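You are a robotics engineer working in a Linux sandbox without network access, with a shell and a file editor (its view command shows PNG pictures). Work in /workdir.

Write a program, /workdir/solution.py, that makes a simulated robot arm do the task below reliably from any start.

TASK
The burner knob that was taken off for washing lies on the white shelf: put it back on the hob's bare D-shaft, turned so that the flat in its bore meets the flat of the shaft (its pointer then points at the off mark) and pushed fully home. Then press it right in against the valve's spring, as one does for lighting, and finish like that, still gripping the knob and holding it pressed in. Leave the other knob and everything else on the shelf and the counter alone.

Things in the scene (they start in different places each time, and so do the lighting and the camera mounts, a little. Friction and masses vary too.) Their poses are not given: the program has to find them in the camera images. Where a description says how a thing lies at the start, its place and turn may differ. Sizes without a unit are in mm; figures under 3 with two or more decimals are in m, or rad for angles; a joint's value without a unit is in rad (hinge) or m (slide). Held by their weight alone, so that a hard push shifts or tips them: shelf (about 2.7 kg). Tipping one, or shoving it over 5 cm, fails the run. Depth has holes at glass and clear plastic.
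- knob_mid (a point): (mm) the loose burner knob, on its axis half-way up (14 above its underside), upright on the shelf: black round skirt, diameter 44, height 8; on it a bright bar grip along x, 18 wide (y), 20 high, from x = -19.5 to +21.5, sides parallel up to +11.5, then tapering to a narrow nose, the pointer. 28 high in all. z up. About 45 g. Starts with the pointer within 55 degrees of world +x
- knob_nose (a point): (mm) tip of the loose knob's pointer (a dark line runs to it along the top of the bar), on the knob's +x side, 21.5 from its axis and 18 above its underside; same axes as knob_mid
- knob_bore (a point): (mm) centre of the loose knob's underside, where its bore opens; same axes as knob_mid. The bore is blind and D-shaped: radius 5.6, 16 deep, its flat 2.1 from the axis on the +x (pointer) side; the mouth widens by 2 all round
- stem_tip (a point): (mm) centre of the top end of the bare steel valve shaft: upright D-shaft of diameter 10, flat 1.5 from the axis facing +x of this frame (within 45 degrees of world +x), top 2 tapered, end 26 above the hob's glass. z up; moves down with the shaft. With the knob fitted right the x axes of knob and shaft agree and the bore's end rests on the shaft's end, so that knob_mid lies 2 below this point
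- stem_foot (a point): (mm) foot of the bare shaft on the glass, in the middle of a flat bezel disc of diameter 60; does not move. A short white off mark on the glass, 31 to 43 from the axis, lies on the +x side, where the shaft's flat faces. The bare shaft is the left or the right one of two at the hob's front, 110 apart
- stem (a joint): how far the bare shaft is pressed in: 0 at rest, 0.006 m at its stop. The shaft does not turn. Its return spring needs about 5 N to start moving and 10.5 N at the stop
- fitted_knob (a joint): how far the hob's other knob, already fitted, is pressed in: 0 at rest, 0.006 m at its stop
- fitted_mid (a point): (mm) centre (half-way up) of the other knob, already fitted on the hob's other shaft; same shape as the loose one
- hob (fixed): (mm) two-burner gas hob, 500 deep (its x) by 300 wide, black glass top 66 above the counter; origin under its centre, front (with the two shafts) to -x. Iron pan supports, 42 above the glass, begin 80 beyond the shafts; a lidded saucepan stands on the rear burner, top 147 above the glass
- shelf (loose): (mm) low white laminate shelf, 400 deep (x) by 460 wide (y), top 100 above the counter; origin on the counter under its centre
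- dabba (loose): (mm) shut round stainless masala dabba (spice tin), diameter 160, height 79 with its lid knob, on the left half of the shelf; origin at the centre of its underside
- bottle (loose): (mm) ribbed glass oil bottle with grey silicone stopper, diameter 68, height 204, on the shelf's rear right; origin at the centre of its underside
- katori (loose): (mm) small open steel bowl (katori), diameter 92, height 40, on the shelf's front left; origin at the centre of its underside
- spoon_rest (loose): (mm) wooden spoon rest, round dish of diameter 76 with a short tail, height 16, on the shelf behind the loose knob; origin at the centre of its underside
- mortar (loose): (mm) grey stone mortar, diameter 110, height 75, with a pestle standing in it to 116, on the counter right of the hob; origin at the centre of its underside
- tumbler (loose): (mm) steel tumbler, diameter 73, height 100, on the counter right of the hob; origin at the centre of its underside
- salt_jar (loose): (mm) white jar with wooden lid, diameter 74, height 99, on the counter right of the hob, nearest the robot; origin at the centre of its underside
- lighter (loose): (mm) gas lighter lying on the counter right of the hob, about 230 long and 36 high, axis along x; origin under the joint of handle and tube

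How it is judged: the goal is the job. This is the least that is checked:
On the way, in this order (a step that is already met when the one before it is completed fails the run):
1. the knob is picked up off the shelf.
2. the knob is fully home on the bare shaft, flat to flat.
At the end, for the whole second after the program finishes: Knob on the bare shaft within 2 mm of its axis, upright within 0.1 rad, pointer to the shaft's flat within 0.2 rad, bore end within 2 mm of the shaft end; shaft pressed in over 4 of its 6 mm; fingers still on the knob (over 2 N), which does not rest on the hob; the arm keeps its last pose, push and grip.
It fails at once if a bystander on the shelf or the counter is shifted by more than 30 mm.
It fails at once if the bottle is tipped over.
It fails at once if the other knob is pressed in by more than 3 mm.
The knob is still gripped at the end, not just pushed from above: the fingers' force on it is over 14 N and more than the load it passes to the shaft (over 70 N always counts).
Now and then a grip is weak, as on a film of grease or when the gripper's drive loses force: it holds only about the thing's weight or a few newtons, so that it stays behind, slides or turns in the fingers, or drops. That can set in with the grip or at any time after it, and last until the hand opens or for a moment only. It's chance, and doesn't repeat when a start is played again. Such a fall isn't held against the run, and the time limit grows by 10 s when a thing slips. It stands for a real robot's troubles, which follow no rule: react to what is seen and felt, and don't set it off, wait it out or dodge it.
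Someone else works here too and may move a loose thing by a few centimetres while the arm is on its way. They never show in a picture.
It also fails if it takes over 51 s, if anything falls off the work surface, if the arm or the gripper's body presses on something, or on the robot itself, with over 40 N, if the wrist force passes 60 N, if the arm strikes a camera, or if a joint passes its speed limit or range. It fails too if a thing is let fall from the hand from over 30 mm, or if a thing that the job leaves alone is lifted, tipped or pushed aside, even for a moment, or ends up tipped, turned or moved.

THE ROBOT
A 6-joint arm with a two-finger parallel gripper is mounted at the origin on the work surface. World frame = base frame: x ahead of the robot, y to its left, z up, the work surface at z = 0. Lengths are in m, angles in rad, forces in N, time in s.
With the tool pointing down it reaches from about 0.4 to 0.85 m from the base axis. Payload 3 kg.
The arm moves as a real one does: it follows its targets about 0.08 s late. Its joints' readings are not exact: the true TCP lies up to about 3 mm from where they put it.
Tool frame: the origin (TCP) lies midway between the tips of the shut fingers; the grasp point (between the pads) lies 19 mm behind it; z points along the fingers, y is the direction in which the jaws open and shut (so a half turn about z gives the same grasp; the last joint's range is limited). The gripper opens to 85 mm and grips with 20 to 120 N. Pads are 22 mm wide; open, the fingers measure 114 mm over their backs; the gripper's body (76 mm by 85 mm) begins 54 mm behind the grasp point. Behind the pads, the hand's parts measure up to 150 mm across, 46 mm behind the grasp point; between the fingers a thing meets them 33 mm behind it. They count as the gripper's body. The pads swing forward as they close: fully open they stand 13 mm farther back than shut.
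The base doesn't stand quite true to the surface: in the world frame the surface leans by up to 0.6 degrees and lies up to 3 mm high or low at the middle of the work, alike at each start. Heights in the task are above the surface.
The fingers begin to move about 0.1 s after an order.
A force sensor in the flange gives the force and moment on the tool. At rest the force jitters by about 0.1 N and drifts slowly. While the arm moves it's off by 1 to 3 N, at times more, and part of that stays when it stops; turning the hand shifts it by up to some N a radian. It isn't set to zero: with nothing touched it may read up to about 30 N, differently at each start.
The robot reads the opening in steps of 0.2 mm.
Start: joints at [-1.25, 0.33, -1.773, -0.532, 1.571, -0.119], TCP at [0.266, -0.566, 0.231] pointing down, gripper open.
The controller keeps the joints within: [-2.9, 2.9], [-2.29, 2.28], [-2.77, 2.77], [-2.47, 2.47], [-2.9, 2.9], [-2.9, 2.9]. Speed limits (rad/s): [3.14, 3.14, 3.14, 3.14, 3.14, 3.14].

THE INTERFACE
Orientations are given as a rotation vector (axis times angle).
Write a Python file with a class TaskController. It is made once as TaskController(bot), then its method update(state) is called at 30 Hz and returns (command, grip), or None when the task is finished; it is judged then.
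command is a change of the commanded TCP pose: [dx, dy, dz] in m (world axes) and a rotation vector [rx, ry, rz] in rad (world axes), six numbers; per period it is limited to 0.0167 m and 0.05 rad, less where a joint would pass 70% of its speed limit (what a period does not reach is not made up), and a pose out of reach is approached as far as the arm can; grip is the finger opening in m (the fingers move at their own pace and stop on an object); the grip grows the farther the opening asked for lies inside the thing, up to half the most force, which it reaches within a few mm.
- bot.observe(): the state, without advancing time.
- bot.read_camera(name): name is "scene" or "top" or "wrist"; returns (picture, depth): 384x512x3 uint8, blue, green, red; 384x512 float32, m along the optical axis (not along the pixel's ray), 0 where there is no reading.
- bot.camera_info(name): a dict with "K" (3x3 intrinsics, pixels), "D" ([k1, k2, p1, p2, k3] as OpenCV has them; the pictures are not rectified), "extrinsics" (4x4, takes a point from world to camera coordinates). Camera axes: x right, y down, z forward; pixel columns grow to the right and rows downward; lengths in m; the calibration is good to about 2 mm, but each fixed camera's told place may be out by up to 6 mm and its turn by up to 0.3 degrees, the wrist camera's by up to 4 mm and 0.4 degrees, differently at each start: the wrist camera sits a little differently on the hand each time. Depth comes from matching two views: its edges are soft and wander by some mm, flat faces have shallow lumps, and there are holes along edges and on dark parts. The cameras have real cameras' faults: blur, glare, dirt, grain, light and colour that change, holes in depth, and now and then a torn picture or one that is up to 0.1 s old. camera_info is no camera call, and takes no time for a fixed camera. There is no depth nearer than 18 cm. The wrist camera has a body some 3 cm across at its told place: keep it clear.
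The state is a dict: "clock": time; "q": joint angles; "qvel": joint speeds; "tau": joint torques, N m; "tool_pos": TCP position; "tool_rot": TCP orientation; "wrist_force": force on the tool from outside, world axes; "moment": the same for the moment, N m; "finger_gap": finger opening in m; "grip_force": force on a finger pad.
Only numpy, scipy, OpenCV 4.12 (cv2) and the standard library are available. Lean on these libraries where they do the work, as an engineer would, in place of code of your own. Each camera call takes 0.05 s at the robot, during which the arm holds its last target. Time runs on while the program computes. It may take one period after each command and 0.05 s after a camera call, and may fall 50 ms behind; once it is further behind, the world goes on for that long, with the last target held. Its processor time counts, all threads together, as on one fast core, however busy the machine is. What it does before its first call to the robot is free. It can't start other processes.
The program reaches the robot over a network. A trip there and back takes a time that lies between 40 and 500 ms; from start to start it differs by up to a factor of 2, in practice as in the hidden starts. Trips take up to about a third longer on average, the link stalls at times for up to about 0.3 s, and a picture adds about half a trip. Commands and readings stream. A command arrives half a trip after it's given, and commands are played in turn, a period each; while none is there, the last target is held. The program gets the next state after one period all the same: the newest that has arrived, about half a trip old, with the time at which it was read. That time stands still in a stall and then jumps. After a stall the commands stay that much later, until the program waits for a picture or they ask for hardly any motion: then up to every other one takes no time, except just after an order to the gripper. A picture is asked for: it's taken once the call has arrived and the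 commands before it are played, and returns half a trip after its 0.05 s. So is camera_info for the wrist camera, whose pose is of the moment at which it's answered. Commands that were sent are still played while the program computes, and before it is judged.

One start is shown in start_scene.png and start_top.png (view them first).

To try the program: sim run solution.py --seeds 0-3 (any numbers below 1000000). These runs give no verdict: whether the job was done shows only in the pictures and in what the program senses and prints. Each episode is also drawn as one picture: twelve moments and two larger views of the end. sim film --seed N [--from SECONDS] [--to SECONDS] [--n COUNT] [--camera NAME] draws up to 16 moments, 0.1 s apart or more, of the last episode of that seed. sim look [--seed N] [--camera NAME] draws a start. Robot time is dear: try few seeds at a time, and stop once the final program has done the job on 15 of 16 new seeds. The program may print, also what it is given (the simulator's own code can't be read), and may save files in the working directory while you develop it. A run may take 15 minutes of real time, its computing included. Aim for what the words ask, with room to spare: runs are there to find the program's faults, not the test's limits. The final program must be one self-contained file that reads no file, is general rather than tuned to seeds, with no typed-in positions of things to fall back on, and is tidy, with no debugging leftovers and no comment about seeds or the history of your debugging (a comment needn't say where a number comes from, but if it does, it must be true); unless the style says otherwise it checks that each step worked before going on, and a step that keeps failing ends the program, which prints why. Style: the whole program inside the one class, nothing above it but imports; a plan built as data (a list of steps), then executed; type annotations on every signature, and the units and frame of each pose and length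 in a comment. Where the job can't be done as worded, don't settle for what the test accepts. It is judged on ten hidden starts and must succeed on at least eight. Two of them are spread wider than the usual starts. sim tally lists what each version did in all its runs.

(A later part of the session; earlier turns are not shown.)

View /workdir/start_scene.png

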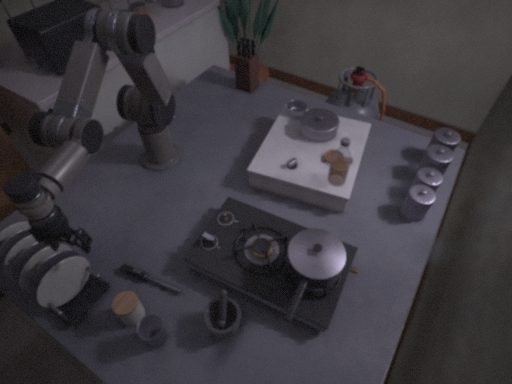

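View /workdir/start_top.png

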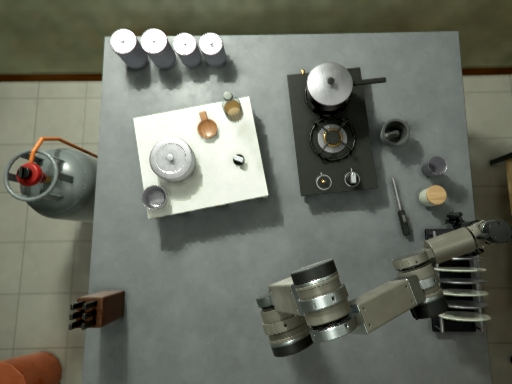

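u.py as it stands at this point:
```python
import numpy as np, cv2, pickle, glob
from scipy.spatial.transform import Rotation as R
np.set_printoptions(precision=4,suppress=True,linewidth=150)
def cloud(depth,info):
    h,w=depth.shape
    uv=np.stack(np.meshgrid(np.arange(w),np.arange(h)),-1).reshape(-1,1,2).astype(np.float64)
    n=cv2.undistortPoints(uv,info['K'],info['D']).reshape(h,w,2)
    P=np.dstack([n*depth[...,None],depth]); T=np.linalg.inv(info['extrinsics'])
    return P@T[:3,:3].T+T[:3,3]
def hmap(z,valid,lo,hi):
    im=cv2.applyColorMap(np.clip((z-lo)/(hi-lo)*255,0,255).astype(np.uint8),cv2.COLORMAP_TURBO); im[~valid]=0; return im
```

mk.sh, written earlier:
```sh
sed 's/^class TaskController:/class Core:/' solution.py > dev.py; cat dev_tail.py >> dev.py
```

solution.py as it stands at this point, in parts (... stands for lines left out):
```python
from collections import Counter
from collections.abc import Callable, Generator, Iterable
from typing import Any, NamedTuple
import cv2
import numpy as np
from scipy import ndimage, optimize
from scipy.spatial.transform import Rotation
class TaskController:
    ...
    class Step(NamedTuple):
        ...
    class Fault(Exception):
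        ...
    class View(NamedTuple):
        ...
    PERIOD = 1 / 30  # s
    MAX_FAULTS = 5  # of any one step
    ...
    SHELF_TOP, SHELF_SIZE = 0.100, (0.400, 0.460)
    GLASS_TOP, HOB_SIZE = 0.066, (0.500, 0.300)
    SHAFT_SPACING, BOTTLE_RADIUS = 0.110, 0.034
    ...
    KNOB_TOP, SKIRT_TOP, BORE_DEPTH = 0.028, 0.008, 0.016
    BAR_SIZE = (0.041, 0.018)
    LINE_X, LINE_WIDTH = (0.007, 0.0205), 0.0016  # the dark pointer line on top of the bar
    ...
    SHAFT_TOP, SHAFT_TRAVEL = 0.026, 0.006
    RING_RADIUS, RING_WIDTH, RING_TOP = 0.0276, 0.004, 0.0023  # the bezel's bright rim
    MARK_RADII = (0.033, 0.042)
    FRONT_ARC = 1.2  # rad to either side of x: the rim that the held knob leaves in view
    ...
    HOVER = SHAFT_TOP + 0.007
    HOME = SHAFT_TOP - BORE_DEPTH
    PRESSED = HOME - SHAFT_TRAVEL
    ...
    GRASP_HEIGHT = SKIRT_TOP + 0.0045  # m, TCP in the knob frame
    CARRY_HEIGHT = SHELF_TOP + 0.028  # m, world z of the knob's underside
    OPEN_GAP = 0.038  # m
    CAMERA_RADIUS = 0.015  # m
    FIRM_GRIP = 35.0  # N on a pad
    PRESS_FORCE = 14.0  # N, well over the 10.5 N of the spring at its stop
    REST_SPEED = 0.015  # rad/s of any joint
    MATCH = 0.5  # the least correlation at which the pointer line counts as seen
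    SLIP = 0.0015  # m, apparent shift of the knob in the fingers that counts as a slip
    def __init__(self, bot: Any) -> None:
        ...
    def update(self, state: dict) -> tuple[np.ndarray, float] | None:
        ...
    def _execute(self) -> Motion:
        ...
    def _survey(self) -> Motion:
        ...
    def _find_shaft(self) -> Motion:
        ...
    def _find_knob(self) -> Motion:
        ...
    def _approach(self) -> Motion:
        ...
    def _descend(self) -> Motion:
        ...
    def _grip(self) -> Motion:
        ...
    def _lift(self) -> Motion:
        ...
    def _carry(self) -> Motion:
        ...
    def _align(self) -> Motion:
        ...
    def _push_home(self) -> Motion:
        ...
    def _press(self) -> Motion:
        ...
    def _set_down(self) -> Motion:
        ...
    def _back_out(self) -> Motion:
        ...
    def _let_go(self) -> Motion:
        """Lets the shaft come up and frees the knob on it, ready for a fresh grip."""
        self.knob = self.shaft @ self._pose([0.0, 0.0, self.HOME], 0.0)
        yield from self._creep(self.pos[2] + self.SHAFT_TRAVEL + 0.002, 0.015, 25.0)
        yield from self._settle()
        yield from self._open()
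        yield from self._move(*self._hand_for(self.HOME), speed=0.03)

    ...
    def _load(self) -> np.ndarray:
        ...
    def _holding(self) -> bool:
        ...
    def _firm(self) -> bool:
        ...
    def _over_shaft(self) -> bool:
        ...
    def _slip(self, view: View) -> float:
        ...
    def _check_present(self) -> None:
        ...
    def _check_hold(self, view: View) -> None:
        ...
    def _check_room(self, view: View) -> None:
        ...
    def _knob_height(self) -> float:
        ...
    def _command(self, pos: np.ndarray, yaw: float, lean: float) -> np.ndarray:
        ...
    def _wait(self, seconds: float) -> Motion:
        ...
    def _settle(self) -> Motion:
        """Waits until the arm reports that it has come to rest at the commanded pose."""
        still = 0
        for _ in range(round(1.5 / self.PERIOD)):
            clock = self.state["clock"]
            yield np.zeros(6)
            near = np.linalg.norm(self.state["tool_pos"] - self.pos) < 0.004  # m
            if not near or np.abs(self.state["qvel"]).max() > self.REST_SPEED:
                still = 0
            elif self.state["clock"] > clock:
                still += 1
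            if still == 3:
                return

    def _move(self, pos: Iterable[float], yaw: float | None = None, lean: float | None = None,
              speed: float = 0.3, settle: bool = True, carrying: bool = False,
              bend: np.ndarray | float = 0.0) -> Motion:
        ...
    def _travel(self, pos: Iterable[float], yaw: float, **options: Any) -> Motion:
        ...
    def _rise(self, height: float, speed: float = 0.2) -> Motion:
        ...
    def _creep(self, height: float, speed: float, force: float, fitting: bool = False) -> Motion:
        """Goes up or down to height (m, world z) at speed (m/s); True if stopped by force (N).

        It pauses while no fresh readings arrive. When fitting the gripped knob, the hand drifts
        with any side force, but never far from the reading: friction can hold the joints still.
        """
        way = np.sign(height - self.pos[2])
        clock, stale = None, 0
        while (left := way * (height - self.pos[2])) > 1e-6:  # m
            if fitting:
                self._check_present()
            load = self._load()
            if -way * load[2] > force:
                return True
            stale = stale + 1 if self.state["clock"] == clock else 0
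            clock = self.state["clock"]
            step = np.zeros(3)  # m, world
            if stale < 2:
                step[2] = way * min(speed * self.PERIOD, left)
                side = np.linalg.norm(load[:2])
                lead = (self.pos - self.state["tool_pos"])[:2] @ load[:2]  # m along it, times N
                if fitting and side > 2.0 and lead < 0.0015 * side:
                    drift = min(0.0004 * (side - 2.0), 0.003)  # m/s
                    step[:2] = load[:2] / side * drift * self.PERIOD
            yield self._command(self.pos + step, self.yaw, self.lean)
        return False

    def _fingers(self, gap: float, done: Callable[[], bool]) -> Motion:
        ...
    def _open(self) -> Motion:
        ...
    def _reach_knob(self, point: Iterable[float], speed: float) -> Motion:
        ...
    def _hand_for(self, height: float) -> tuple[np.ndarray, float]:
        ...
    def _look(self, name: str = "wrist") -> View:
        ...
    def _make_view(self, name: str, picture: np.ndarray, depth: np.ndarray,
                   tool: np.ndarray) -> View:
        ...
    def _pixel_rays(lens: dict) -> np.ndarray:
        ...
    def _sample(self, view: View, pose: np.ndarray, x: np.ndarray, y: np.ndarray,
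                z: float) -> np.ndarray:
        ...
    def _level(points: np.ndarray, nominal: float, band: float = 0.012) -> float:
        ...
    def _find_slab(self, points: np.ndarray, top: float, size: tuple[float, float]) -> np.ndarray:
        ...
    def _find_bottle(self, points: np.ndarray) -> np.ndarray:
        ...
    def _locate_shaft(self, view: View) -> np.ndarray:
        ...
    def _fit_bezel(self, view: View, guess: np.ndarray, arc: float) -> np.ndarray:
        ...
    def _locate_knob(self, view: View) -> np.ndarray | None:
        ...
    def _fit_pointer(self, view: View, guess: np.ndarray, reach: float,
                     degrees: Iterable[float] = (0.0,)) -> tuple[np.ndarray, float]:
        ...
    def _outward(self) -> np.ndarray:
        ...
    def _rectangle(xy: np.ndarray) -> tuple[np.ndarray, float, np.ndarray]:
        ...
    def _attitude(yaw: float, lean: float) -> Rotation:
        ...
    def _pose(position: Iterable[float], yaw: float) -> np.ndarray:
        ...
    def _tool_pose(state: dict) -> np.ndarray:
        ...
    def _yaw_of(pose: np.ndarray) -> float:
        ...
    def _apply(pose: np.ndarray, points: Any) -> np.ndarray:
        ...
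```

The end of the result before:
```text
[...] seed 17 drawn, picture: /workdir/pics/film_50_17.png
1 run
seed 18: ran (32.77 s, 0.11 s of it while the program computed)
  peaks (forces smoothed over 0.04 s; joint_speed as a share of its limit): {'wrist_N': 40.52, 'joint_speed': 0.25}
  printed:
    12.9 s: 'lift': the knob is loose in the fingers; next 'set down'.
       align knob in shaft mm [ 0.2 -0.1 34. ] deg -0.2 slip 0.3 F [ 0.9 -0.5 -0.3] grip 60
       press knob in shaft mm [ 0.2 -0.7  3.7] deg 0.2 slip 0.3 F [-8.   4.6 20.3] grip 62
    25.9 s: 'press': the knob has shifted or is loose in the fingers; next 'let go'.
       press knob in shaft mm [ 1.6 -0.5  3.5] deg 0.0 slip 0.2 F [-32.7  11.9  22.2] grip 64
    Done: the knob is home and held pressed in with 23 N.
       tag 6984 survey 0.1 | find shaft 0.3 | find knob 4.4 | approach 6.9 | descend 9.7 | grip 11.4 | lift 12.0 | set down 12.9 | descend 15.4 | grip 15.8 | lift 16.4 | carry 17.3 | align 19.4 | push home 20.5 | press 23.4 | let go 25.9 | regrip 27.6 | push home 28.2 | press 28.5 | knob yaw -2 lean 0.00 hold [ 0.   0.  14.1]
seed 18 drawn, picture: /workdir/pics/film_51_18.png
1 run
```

```bash
cd /workdir; python3 - <<'E'
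from u import *
sh,log=pickle.load(open('data/r_6984.pkl','rb'))
L=[l for l in log if 23<l[0]['clock']<33]; p0=L[0][1]; f0=L[0][0]['wrist_force']; q0=L[0][0]['q']
for st,p,cur in L[::4]: print('%.2f %-9s'%(st['clock'],cur),((p-p0)*1e3).round(1),((st['tool_pos']-p0)*1e3).round(1),(st['wrist_force']-f0).round(1),((st['q']-q0)*1e3).round(1),st['tau'].round(1)[:4])
E
```

```text
23.01 push home [0. 0. 0.] [ 0.  -0.6  2.1] [0. 0. 0.] [0. 0. 0. 0. 0. 0.] [ -0.2  -4.7  -0.7 -13.5]
23.14 push home [ 0.   0.  -1.2] [ 0.  -0.6  0.9] [ 0.7  0.2 -0.3] [ 0.   3.8 -0.6 -4.5 -0.  -0. ] [  1.2  -4.8  -0.7 -13.6]
23.27 push home [ 0.   0.  -2.4] [ 0.  -0.6 -0.3] [ 0.7  0.  -0.5] [-0.   7.7 -1.3 -9.  -0.  -0. ] [  2.5  -4.8  -0.9 -13.5]
23.41 push home [-0.   0.  -3.6] [ 0.3 -0.7 -1.2] [-4.5  2.9  4.7] [  0.   11.4  -1.5 -13.6   0.   -0. ] [  4.   -3.3  -3.1 -13.5]
23.54 press     [-0.2  0.1 -4.1] [ 0.2 -0.7 -2.4] [-2.3  2.3  6.3] [  0.   15.2  -2.4 -18.5   0.   -0. ] [  4.4  -2.9  -1.6 -12.6]
23.68 press     [-0.3  0.2 -4.4] [ 0.2 -0.6 -3. ] [-1.5  1.9  6.6] [  0.   17.2  -3.2 -21.7   0.    0. ] [  4.6  -2.6  -2.3 -12.2]
23.81 press     [-0.3  0.2 -4.7] [ 0.2 -0.6 -3.2] [-1.3  1.4  7.1] [  0.   18.1  -3.6 -23.2   0.   -0. ] [  4.6  -2.4  -2.6 -12.2]
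23.94 press     [-0.3  0.2 -5.1] [ 0.2 -0.6 -3.5] [-0.8  1.3  6.7] [  0.   19.1  -3.9 -24.6   0.    0. ] [  4.8  -2.2  -2.7 -12.1]
24.07 press     [-0.4  0.2 -5.4] [ 0.2 -0.6 -3.8] [-1.   1.3  7.4] [  0.   20.1  -4.1 -26.    0.   -0. ] [  4.7  -2.1  -2.9 -12.1]
24.21 press     [-0.4  0.2 -5.7] [ 0.2 -0.6 -4.1] [-0.9  1.   7.8] [  0.   21.1  -4.4 -27.3   0.   -0. ] [  4.8  -2.   -3.  -12. ]
24.34 press     [-0.4  0.3 -6.1] [ 0.2 -0.6 -4.4] [-1.   1.   7.6] [  0.   22.2  -4.6 -28.7   0.   -0. ] [  4.8  -1.9  -3.  -11.9]
24.48 press     [-0.4  0.3 -6.4] [ 0.2 -0.6 -4.7] [-1.3  1.1  8.1] [  0.   23.2  -4.8 -30.    0.    0. ] [  4.8  -1.8  -3.1 -11.9]
24.61 press     [-0.4  0.3 -6.7] [ 0.2 -0.6 -5. ] [-1.5  1.2  8.4] [  0.   24.2  -5.  -31.3   0.   -0. ] [  4.8  -1.7  -3.2 -11.8]
24.74 press     [-0.5  0.3 -7.1] [ 0.2 -0.6 -5.3] [-1.1  0.8  9. ] [  0.   25.2  -5.2 -32.6   0.   -0. ] [  4.8  -1.5  -3.3 -11.9]
24.88 press     [-0.5  0.3 -7.4] [ 0.2 -0.6 -5.6] [-0.9  0.9  8.9] [  0.   26.3  -5.4 -34.    0.   -0. ] [  5.   -1.4  -3.4 -11.7]
25.01 press     [-0.5  0.3 -7.7] [ 0.2 -0.6 -5.9] [-0.7  0.9  9.5] [  0.   27.3  -5.6 -35.3   0.   -0. ] [  4.9  -1.3  -3.5 -11.6]
25.14 press     [-0.5  0.3 -8.1] [ 0.2 -0.6 -6.3] [-1.   1.1  9.6] [  0.   28.4  -5.8 -36.6   0.   -0. ] [  4.8  -1.2  -3.6 -11.6]
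25.27 press     [-0.5  0.3 -8.4] [ 0.2 -0.6 -6.6] [-1.4  0.8 10.2] [  0.   29.4  -6.  -37.9   0.   -0. ] [  4.9  -1.2  -3.6 -11.6]
25.41 press     [-0.6  0.4 -8.7] [ 0.2 -0.7 -6.8] [-2.9  1.9 12.1] [  0.   30.5  -6.1 -39.3  -0.   -0. ] [  4.9  -0.5  -3.8 -11.3]
25.54 press     [-0.6  0.4 -8.9] [ 0.3 -0.7 -6.9] [-5.5  3.5 17.6] [  0.   31.2  -6.4 -40.9  -0.   -0. ] [  5.    1.4  -3.8 -11. ]
25.88 press     [-0.6  0.4 -8.9] [ 0.3 -0.7 -7. ] [-6.8  4.3 20.5] [  0.   31.7  -6.7 -42.3   0.   -0. ] [  5.    2.3  -4.  -10.5]
26.02 let go    [-0.6  0.4 -6.9] [ 0.3 -0.7 -7. ] [-7.   4.3 20.4] [  0.   31.7  -6.7 -42.3   0.   -0. ] [  5.1   0.7  -4.  -10.4]
26.15 let go    [-0.6  0.4 -4.9] [ 0.3 -0.7 -7. ] [-6.9  4.3 20.5] [  0.   31.7  -6.7 -42.3   0.   -0. ] [  5.  -43.2  -1.1  -0.1]
26.28 let go    [-0.6  0.4 -2.9] [ 0.  -0.6 -6.7] [ 1.7 -0.2 10.3] [ -0.   29.7  -6.7 -39.    0.    0. ] [  4.9 -58.    2.1   4.3]
26.42 let go    [-0.6  0.4 -0.9] [-0.5 -0.3 -5.4] [ 2.6 -1.2  8.2] [  0.   23.8  -6.7 -31.5   0.   -0. ] [  5.  -57.7   5.4   4.3]
26.55 let go    [-0.6  0.4 -0.9] [-0.9 -0.1 -3.8] [ 4.5 -2.1  6.6] [  0.   17.4  -6.7 -24.2   0.   -0. ] [  5.  -56.8   8.8   4.6]
26.68 let go    [-0.6  0.4 -0.9] [-1.  -0.1 -3.1] [ 6.6 -2.2  6. ] [  0.   15.3  -6.7 -22.1   0.   -0. ] [  5.  -56.8   8.9   5. ]
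26.82 let go    [-0.6  0.4 -0.9] [-1.  -0.1 -3.1] [ 6.4 -2.2  6.2] [  0.   15.2  -6.7 -22.1   0.   -0. ] [  5.  -56.7   9.    5. ]
26.95 let go    [-0.6  0.4 -0.9] [-1.4  0.1 -3.5] [ 0.4 -0.6  1. ] [  0.   15.3  -6.8 -20.5  -0.   -0. ] [  5.4 -62.   10.    2.7]
27.08 let go    [-0.6  0.4 -0.9] [-2.   0.4 -3.4] [0.2 0.  0.1] [  0.   12.8  -6.8 -15.7  -0.   -0. ] [  7.1 -62.3  15.6   2.1]
27.22 let go    [-0.   0.  -0.8] [-2.   0.4 -2.4] [ 0.4  0.  -0.4] [  0.    9.8  -6.8 -13.3  -0.   -0. ] [  8.7 -61.6  21.8   2.1]
27.35 let go    [ 0.   0.  -0.8] [-2.2  0.5 -2.3] [-0.2  0.3 -0.8] [  0.    8.7  -6.6 -10.8  -0.   -0. ] [  9.8 -62.8  32.    1.8]
27.48 let go    [ 0.   0.  -0.8] [-1.  -0.1 -1.2] [ 0.6  0.  -0.3] [-0.   8.2 -3.6 -9.7 -0.  -0. ] [ 11.4 -61.8  29.9   2. ]
27.62 regrip    [ 0.   0.  -0.8] [-0.5 -0.4 -0.7] [ 0.6  0.1 -0.6] [ 0.   7.8 -2.5 -9.3 -0.  -0. ] [ 12.8 -62.   30.    2. ]
27.75 regrip    [ 0.   0.  -0.8] [-0.2 -0.5 -0.5] [ 0.7 -0.  -0.3] [ 0.   7.7 -1.9 -9.1  0.   0. ] [ 14.2 -62.   30.1   2.1]
27.88 regrip    [ 0.   0.  -0.8] [-0.1 -0.5 -0.3] [ 0.7 -0.2 -0.1] [-0.   7.6 -1.6 -9.  -0.   0. ] [ 15.7 -61.9  30.3   2.1]
28.02 regrip    [ 0.   0.  -0.8] [ 0.1 -0.6 -0.1] [0.1 0.3 2.1] [-0.   7.4 -1.2 -9.  -0.   0. ] [ 17.  -60.8  29.3   2.2]
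28.36 push home [ 0.  0. -2.] [ 0.2 -0.3 -0.1] [ 0.6 -0.   1.4] [ 0.6  7.4 -1.2 -9.  -0.  -0. ] [ 15.7 -60.   29.3   2.3]
28.49 push home [ 0.   0.  -3.1] [ 0.3 -0.  -0.1] [ 0.4 -0.1  1.4] [ 1.2  7.4 -1.2 -9.  -0.  -0. ] [ 15.9 -29.8  27.   -4.8]
28.62 press     [ 0.   0.  -3.4] [ 0.3 -0.  -0.1] [-0.4  0.7  4.1] [ 1.2  7.6 -1.2 -9.4 -0.  -0. ] [ 15.4  -1.7  23.8 -13.9]
28.76 press     [-0.   0.  -3.8] [ 0.8 -0.3 -0.8] [-2.3  0.9  5.1] [  1.2  11.2  -1.2 -14.5  -0.   -0. ] [ 14.7  -3.   21.  -13. ]
28.89 press     [-0.1  0.  -4.1] [ 0.8 -0.3 -1.7] [-2.9  0.7  5.4] [  1.2  14.   -1.2 -16.9  -0.   -0. ] [ 14.5  -3.1  19.2 -12.8]
29.02 press     [-0.3  0.1 -4.4] [ 0.9 -0.3 -2. ] [-4.3  1.8  5.7] [  1.2  15.2  -1.2 -18.1  -0.   -0. ] [ 14.2  -3.1  17.4 -13.1]
29.16 press     [-0.5  0.2 -4.8] [ 1.  -0.3 -2.2] [-6.   2.8  6. ] [  1.2  16.1  -1.2 -19.3  -0.   -0. ] [ 14.1  -3.4  15.3 -13.7]
29.29 press     [-0.5  0.2 -5.1] [ 1.1 -0.4 -2.4] [-9.1  3.8  6.8] [  1.2  17.   -1.3 -20.5  -0.   -0. ] [ 13.9  -3.9  12.  -14.4]
29.43 press     [-0.5  0.2 -5.4] [ 1.1 -0.4 -2.7] [-10.4   4.5   6.4] [  1.2  18.   -1.3 -21.6  -0.   -0. ] [ 13.9  -4.   11.6 -14.6]
29.56 press     [-0.5  0.2 -5.8] [ 1.1 -0.4 -3. ] [-11.6   5.4   7. ] [  1.2  19.1  -1.3 -22.7  -0.   -0. ] [ 13.9  -4.1  10.9 -14.8]
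29.69 press     [-0.5  0.2 -6.1] [ 1.2 -0.4 -3.3] [-12.7   5.9   7.5] [  1.2  20.2  -1.3 -23.8  -0.   -0. ] [ 14.   -4.2  10.5 -15.1]
29.82 press     [-0.5  0.2 -6.4] [ 1.2 -0.4 -3.7] [-13.9   5.9   7.6] [  1.2  21.3  -1.3 -24.8  -0.   -0. ] [ 14.   -4.3   9.9 -15.4]
29.95 press     [-0.5  0.2 -6.8] [ 1.2 -0.5 -4. ] [-14.5   6.2   8. ] [  1.2  22.3  -1.3 -25.9  -0.1  -0. ] [ 14.   -4.3   9.5 -15.5]
30.09 press     [-0.5  0.2 -7.1] [ 1.3 -0.5 -4.3] [-15.9   6.4   7.9] [  1.2  23.5  -1.3 -27.   -0.   -0. ] [ 13.9  -4.5   8.8 -15.8]
30.23 press     [-0.5  0.2 -7.4] [ 1.3 -0.5 -4.6] [-16.8   7.1   8.9] [  1.2  24.6  -1.3 -28.1  -0.    0. ] [ 13.9  -4.6   8.3 -15.9]
30.36 press     [-0.5  0.2 -7.8] [ 1.4 -0.5 -5. ] [-18.2   7.7   9.2] [  1.2  25.7  -1.4 -29.2  -0.1  -0. ] [ 14.   -4.6   7.9 -16.2]
30.49 press     [-0.5  0.2 -8.1] [ 1.4 -0.5 -5.3] [-19.    7.9   9. ] [  1.2  26.8  -1.4 -30.3  -0.1  -0. ] [ 13.9  -4.7   7.3 -16.4]
30.62 press     [-0.5  0.2 -8.4] [ 1.4 -0.5 -5.6] [-20.4   8.3   9.2] [  1.2  27.9  -1.4 -31.4  -0.1  -0. ] [ 13.9  -4.9   6.8 -16.6]
30.76 press     [-0.5  0.2 -8.8] [ 1.4 -0.6 -5.9] [-21.5   9.1   9.7] [  1.2  29.   -1.4 -32.5  -0.1  -0. ] [ 14.   -5.    6.3 -16.9]
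30.88 press     [-0.5  0.2 -9.1] [ 1.5 -0.6 -6.2] [-22.9   8.8  11.7] [  1.3  30.   -1.4 -33.6  -0.1  -0. ] [ 13.9  -4.7   5.8 -17. ]
31.02 press     [-0.5  0.2 -9.3] [ 1.7 -0.6 -6.3] [-28.1  11.   17.8] [  1.3  30.9  -1.4 -35.1  -0.1  -0. ] [ 13.9  -2.5   5.2 -16.6]
31.37 press     [-0.5  0.2 -9.3] [ 1.8 -0.6 -6.4] [-31.7  11.8  21.8] [  1.4  31.5  -1.4 -36.2  -0.1  -0. ] [ 14.   -1.5   5.1 -16.5]
```

```bash
cd /workdir; python3 - <<'E'
s=open('solution.py').read()
def rep(a,b):
    global s
    assert s.count(a)==1,(s.count(a),a); s=s.replace(a,b)
rep('''        yield from self._move(*self._hand_for(self.HOME), speed=0.03)
''','''        # Coming down from higher up gets all joints moving the way that the press will take
        # them; one that friction holds still would turn the press into a sideways push.
        yield from self._move(*self._hand_for(self.HOME + 0.018), speed=0.08, settle=False)
        yield from self._move(*self._hand_for(self.HOME), speed=0.04)
''')
rep("lead < 0.0015 * side","lead < 0.0035 * side")
rep("self.pos) < 0.004  # m","self.pos) < 0.005  # m")
open('solution.py','w').write(s)
E
sh mk.sh; cp dev.py i5.py; cat >> i5.py <<'E'

Dev=TaskController
class TaskController(Dev):
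    once=set()
    def _firm(s):
        if s.cur in('press',) and s.cur not in s.once: s.once.add(s.cur); return False
        return super()._firm()
E
sim run i5.py --seeds 17-19
```

```text
seed 17: ran (30.1 s, 0.13 s of it while the program computed)
  peaks (forces smoothed over 0.04 s; joint_speed as a share of its limit): {'wrist_N': 20.8, 'joint_speed': 0.43}
  printed:
       align knob in shaft mm [-0.  -1.2 33.9] deg 0.0 slip 0.4 F [-2.6 -2.3 -0.5] grip 60
       press knob in shaft mm [ 0.3 -0.4  3.8] deg -0.0 slip 0.2 F [-8.1  4.2 19.4] grip 63
    22.6 s: 'press': the knob has shifted or is loose in the fingers; next 'let go'.
       press knob in shaft mm [-0.1 -0.7  3.7] deg 0.0 slip 0.0 F [-5.2  3.9 18.2] grip 64
    Done: the knob is home and held pressed in with 18 N.
       tag 8319 survey 0.1 | find shaft 0.3 | find knob 3.9 | approach 7.0 | descend 10.1 | grip 11.8 | lift 12.6 | carry 13.4 | align 15.9 | push home 17.2 | press 20.1 | let go 22.6 | regrip 25.2 | push home 25.9 | press 26.2 | knob yaw 5 lean 0.00 hold [-1.8 -1.3 14.1]
seed 18: ran (28.7 s, 0.11 s of it while the program computed)
  peaks (forces smoothed over 0.04 s; joint_speed as a share of its limit): {'wrist_N': 22.61, 'joint_speed': 0.25}
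  printed:
       align knob in shaft mm [ 0.2 -0.2 34. ] deg -0.3 slip 0.3 F [-0.4  0.5  0.1] grip 61
       press knob in shaft mm [ 0.4 -0.3  3.6] deg 0.3 slip 0.3 F [-8.4  3.6 20.3] grip 63
    21.4 s: 'press': the knob has shifted or is loose in the fingers; next 'let go'.
       press knob in shaft mm [ 0.7 -0.7  3.6] deg 0.0 slip 0.0 F [-4.   3.  17.4] grip 64
    Done: the knob is home and held pressed in with 18 N.
       tag 8320 survey 0.1 | find shaft 0.3 | find knob 4.4 | approach 6.9 | descend 9.7 | grip 11.4 | lift 12.0 | carry 12.9 | align 15.0 | push home 16.1 | press 19.0 | let go 21.4 | regrip 23.9 | push home 24.6 | press 24.9 | knob yaw -2 lean 0.00 hold [-0.4  0.1 14. ]
seed 19: ran (38.28 s, 0.11 s of it while the program computed)
  peaks (forces smoothed over 0.04 s; joint_speed as a share of its limit): {'wrist_N': 23.62, 'joint_speed': 0.23}
  printed:
       align knob in shaft mm [ 0.4 -0.5 33.7] deg -0.3 slip 0.2 F [ 0.4  0.3 -0.5] grip 60
       press knob in shaft mm [ 0.5 -0.4  3.8] deg 0.3 slip 0.2 F [-9.7  3.  21.3] grip 63
    22.7 s: 'press': the knob has shifted or is loose in the fingers; next 'let go'.
       press knob in shaft mm [ 0.2  0.1 -1.8] deg 0.3 slip 4.0 F [-0.9  1.6 18.3] grip 10
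    30.9 s: 'press': the knob has shifted or is loose in the fingers; next 'let go'.
       press knob in shaft mm [-0.1 -0.4  3.8] deg 0.1 slip 0.0 F [-2.3  1.  17.4] grip 63
    Done: the knob is home and held pressed in with 17 N.
       tag 8318 survey 0.1 | find shaft 0.3 | find knob 4.3 | approach 7.0 | descend 9.8 | grip 11.5 | lift 12.2 | carry 13.0 | align 16.2 | push home 17.3 | press 20.2 | let go 22.7 | regrip 25.2 | push home 25.9 | press 26.1 | let go 30.9 | regrip 33.5 | push home 34.2 | press 34.4 | knob yaw -5 lean 0.00 hold [-2.3 -2.6 14.8]
seed 17 drawn, picture: /workdir/pics/film_54_17.png
seed 18 drawn, picture: /workdir/pics/film_54_18.png
seed 19 drawn, picture: /workdir/pics/film_54_19.png
3 run
```

```bash
cd /workdir; sim run solution.py --seeds 100-107
```

```text
seed 100: ran (24.66 s, 0.18 s of it while the program computed)
  peaks (forces smoothed over 0.04 s; joint_speed as a share of its limit): {'wrist_N': 22.56, 'joint_speed': 0.32}
  printed:
    Done: the knob is home and held pressed in with 21 N.
seed 101: ran (24.87 s, 0.12 s of it while the program computed)
  peaks (forces smoothed over 0.04 s; joint_speed as a share of its limit): {'wrist_N': 21.02, 'joint_speed': 0.25}
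  printed:
    Done: the knob is home and held pressed in with 19 N.
seed 102: ran (22.92 s, 0.13 s of it while the program computed)
  peaks (forces smoothed over 0.04 s; joint_speed as a share of its limit): {'wrist_N': 20.77, 'joint_speed': 0.28}
  printed:
    Done: the knob is home and held pressed in with 20 N.
seed 103: ran (26.17 s, 0.17 s of it while the program computed)
  peaks (forces smoothed over 0.04 s; joint_speed as a share of its limit): {'wrist_N': 24.27, 'joint_speed': 0.36}
  printed:
    Done: the knob is home and held pressed in with 22 N.
seed 104: ran (23.97 s, 0.11 s of it while the program computed)
  peaks (forces smoothed over 0.04 s; joint_speed as a share of its limit): {'wrist_N': 27.11, 'joint_speed': 0.27}
  printed:
    Done: the knob is home and held pressed in with 25 N.
seed 105: ran (23.13 s, 0.08 s of it while the program computed)
  peaks (forces smoothed over 0.04 s; joint_speed as a share of its limit): {'wrist_N': 24.27, 'joint_speed': 0.28}
  printed:
    Done: the knob is home and held pressed in with 22 N.
seed 106: ran (25.91 s, 0.09 s of it while the program computed)
  peaks (forces smoothed over 0.04 s; joint_speed as a share of its limit): {'wrist_N': 26.54, 'joint_speed': 0.24}
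  printed:
    Done: the knob is home and held pressed in with 24 N.
seed 107: ran (22.81 s, 0.12 s of it while the program computed)
  peaks (forces smoothed over 0.04 s; joint_speed as a share of its limit): {'wrist_N': 21.0, 'joint_speed': 0.39}
  printed:
    Done: the knob is home and held pressed in with 20 N.
seed 100 drawn, picture: /workdir/pics/film_62_100.png
seed 101 drawn, picture: /workdir/pics/film_62_101.png
seed 102 drawn, picture: /workdir/pics/film_62_102.png
seed 103 drawn, picture: /workdir/pics/film_62_103.png
seed 104 drawn, picture: /workdir/pics/film_62_104.png
seed 105 drawn, picture: /workdir/pics/film_62_105.png
seed 106 drawn, picture: /workdir/pics/film_62_106.png
seed 107 drawn, picture: /workdir/pics/film_62_107.png
8 run
```

```bash
cd /workdir; sim run solution.py --seeds 108-115; cat > ends.py <<'E'
import cv2,glob,numpy as np,sys,os
for n,seeds in enumerate((range(100,108),range(108,116))):
    T=[]
    for s in seeds:
        im=cv2.imread(max(glob.glob('pics/film_*_%d.png'%s),key=os.path.getmtime))
        t=np.hstack([im[800:1100,160:440],cv2.resize(im[0:225,0:300],(400,300)),cv2.resize(im[450:675,900:1200],(400,300))]); cv2.putText(t,str(s),(5,25),0,.8,(0,255,255),2); T.append(t)
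    cv2.imwrite('v%d.png'%n,np.vstack([np.hstack(T[i:i+2]) for i in range(0,8,2)]))
E
python3 ends.py
```

View /workdir/v0.png

View /workdir/v1.png

```text
seed 108: ran (23.31 s, 0.25 s of it while the program computed)
  peaks (forces smoothed over 0.04 s; joint_speed as a share of its limit): {'wrist_N': 24.23, 'joint_speed': 0.47}
  printed:
    Done: the knob is home and held pressed in with 22 N.
seed 109: ran (24.22 s, 0.17 s of it while the program computed)
  peaks (forces smoothed over 0.04 s; joint_speed as a share of its limit): {'wrist_N': 21.36, 'joint_speed': 0.24}
  printed:
    Done: the knob is home and held pressed in with 20 N.
seed 110: ran (25.57 s, 0.1 s of it while the program computed)
  peaks (forces smoothed over 0.04 s; joint_speed as a share of its limit): {'wrist_N': 24.61, 'joint_speed': 0.27}
  printed:
    Done: the knob is home and held pressed in with 23 N.
seed 111: ran (25.26 s, 0.13 s of it while the program computed)
  peaks (forces smoothed over 0.04 s; joint_speed as a share of its limit): {'wrist_N': 24.78, 'joint_speed': 0.34}
  printed:
    Done: the knob is home and held pressed in with 22 N.
seed 112: ran (27.81 s, 0.11 s of it while the program computed)
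  peaks (forces smoothed over 0.04 s; joint_speed as a share of its limit): {'wrist_N': 24.1, 'joint_speed': 0.23}
  printed:
    20.5 s: 'press': the knob has shifted or is loose in the fingers; next 'let go'.
    Done: the knob is home and held pressed in with 20 N.
seed 113: ran (22.93 s, 0.13 s of it while the program computed)
  peaks (forces smoothed over 0.04 s; joint_speed as a share of its limit): {'wrist_N': 21.01, 'joint_speed': 0.33}
  printed:
    Done: the knob is home and held pressed in with 20 N.
seed 114: ran (23.53 s, 0.13 s of it while the program computed)
  peaks (forces smoothed over 0.04 s; joint_speed as a share of its limit): {'wrist_N': 21.33, 'joint_speed': 0.25}
  printed:
    Done: the knob is home and held pressed in with 20 N.
seed 115: ran (25.1 s, 0.12 s of it while the program computed)
  peaks (forces smoothed over 0.04 s; joint_speed as a share of its limit): {'wrist_N': 24.48, 'joint_speed': 0.28}
  printed:
    Done: the knob is home and held pressed in with 23 N.
seed 108 drawn, picture: /workdir/pics/film_70_108.png
seed 109 drawn, picture: /workdir/pics/film_70_109.png
seed 110 drawn, picture: /workdir/pics/film_70_110.png
seed 111 drawn, picture: /workdir/pics/film_70_111.png
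seed 112 drawn, picture: /workdir/pics/film_70_112.png
seed 113 drawn, picture: /workdir/pics/film_70_113.png
seed 114 drawn, picture: /workdir/pics/film_70_114.png
seed 115 drawn, picture: /workdir/pics/film_70_115.png
8 run
```

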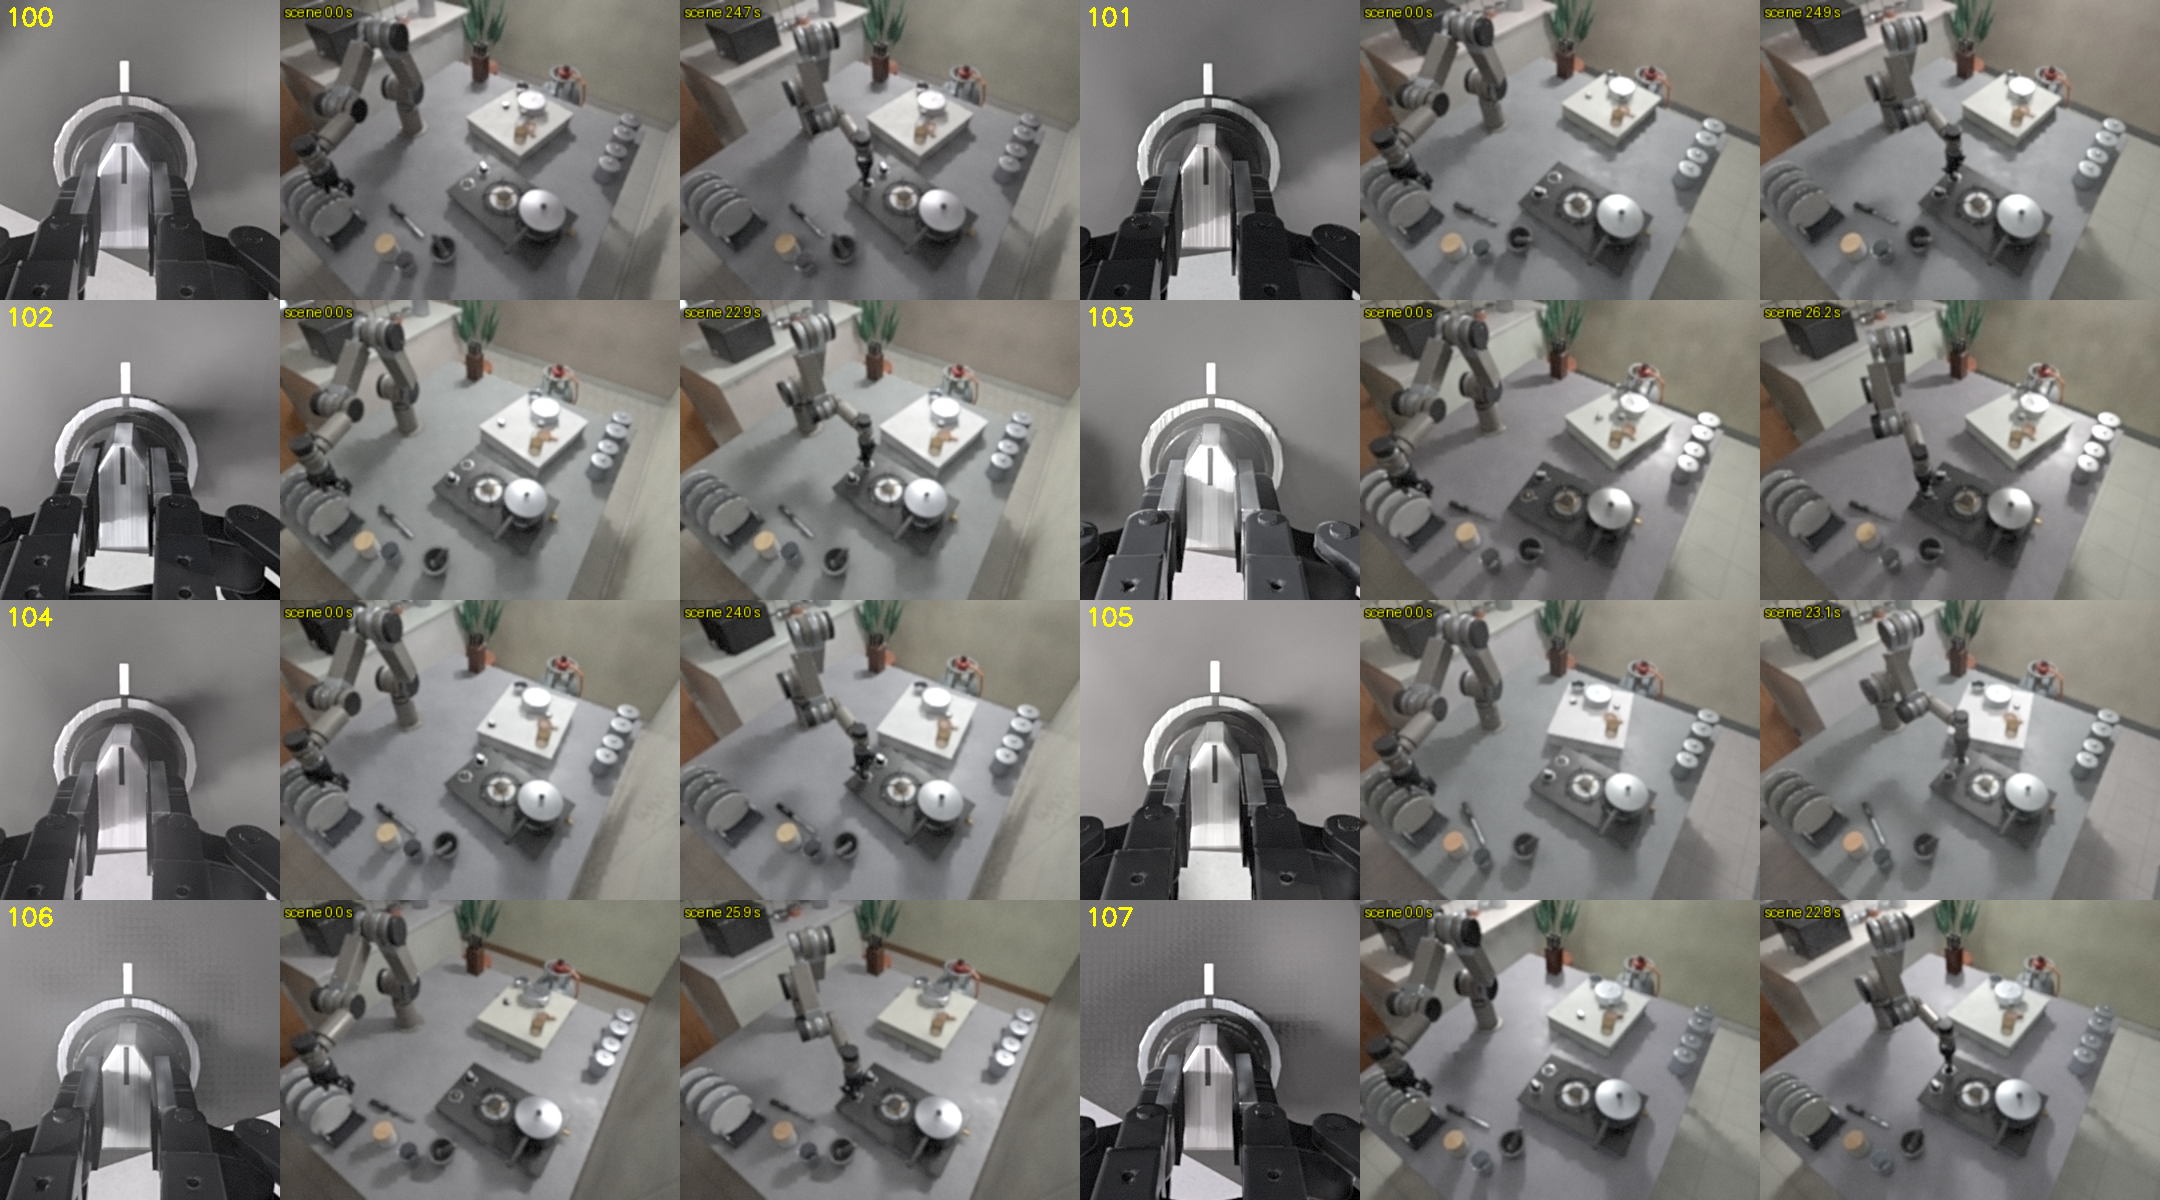

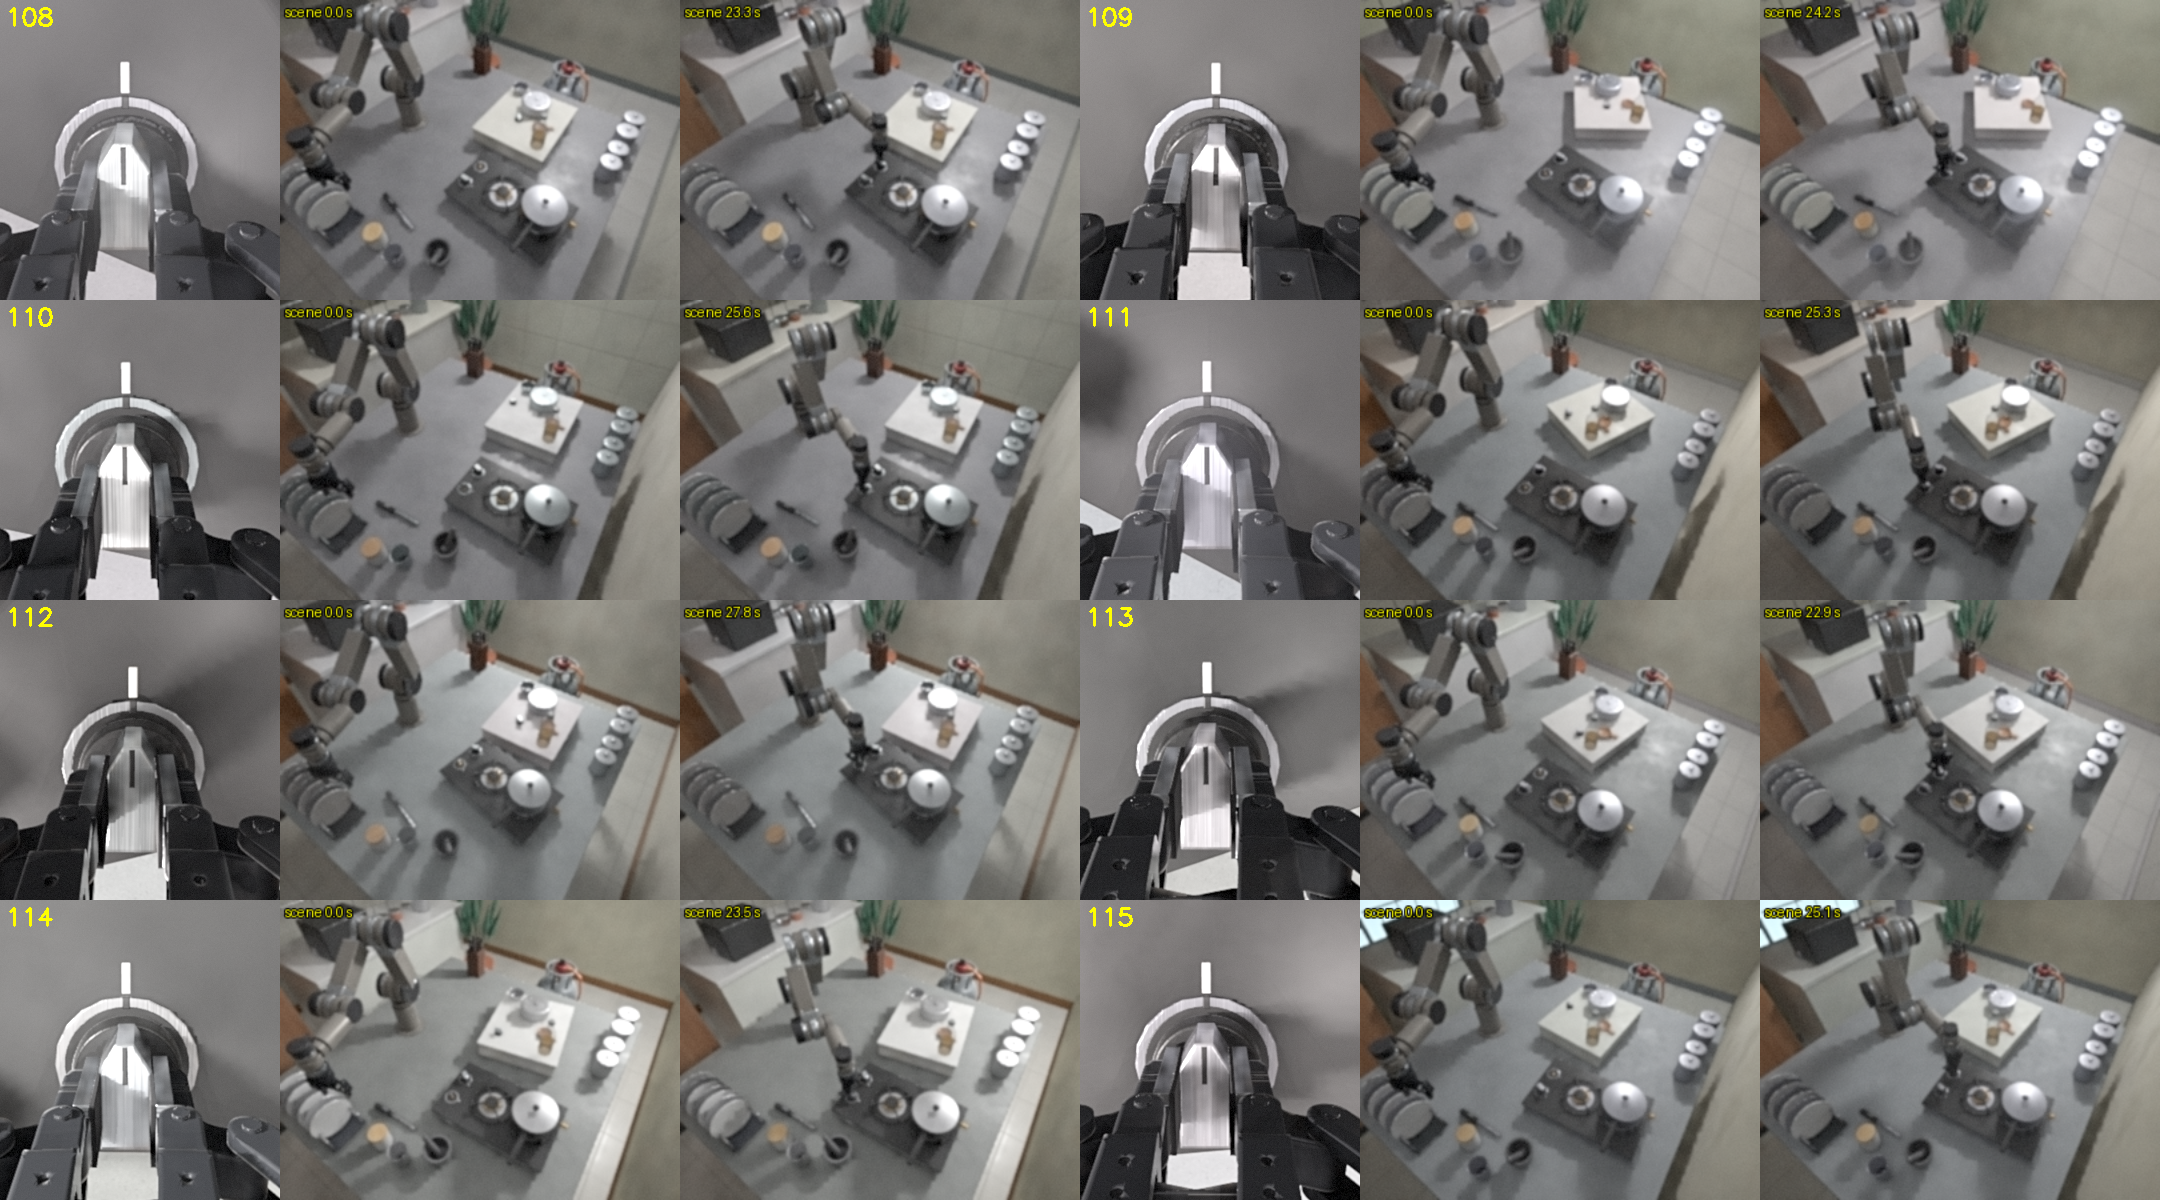

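```bash
cd /workdir; sim tally solution.py | tail -25; python3 - <<'E'
import ast
t=ast.parse(open('solution.py').read())
print([type(n).__name__ for n in t.body])
print('unannotated:',[f.name for f in ast.walk(t) if isinstance(f,ast.FunctionDef) and (f.returns is None or any(a.annotation is None and a.arg!='self' for a in f.args.args))])
E
grep -nE "seed|pickle|[^_]open\(|debug" solution.py; wc -l solution.py; mkdir -p scratch; mv a.py b.py t.py t2.py u.py i?.py dev*.py proto.py explore.py grab.py lg.py im.py ends.py mk.sh v*.png data scratch/; ls
```

```text
versions 1-3: 12 runs
version 4, proto.py: 4 runs, on seeds 0-3; peak wrist force 42 N, highest fall 0 mm, largest shift of a thing to be left alone 0 mm
version 5, grab.py: 16 runs, on seeds 6-21; peak wrist force 0 N, highest fall 0 mm, largest shift of a thing to be left alone 0 mm
version 6, dev.py: 4 runs, on seeds 0-3; peak wrist force 26 N, highest fall 0 mm, largest shift of a thing to be left alone 0 mm
version 7, dev.py: 8 runs, on seeds 4-11; peak wrist force 24 N, highest fall 1 mm, largest shift of a thing to be left alone 0 mm
version 8, i1.py: 1 runs, on seeds 12; peak wrist force 30 N, highest fall 17 mm, largest shift of a thing to be left alone 0 mm
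version 9, i2.py: 2 runs, on seeds 13-14; peak wrist force 32 N, highest fall 100 mm, largest shift of a thing to be left alone 0 mm
version 10, i3.py: 1 runs, on seeds 15; peak wrist force 33 N, highest fall 4 mm, largest shift of a thing to be left alone 0 mm
version 11, i4.py: 1 runs, on seeds 16; peak wrist force 26 N, highest fall 0 mm, largest shift of a thing to be left alone 0 mm
version 12, i5.py: 1 runs, on seeds 17; peak wrist force 33 N, highest fall 1 mm, largest shift of a thing to be left alone 0 mm
version 13, i6.py: 1 runs, on seeds 18; peak wrist force 40 N, highest fall 0 mm, largest shift of a thing to be left alone 0 mm
version 14, i5.py: 3 runs, on seeds 17-19; peak wrist force 24 N, highest fall 1 mm, largest shift of a thing to be left alone 0 mm
version 15, solution.py as it stands: 16 runs, on seeds 100-115; peak wrist force 27 N, highest fall 3 mm, largest shift of a thing to be left alone 0 mm
['ImportFrom', 'ImportFrom', 'ImportFrom', 'Import', 'Import', 'ImportFrom', 'ImportFrom', 'ClassDef']
unannotated: []
712 solution.py
pics
scratch
solution.py
start_scene.png
start_top.png
mv: cannot stat 'im.py': No such file or directory
```

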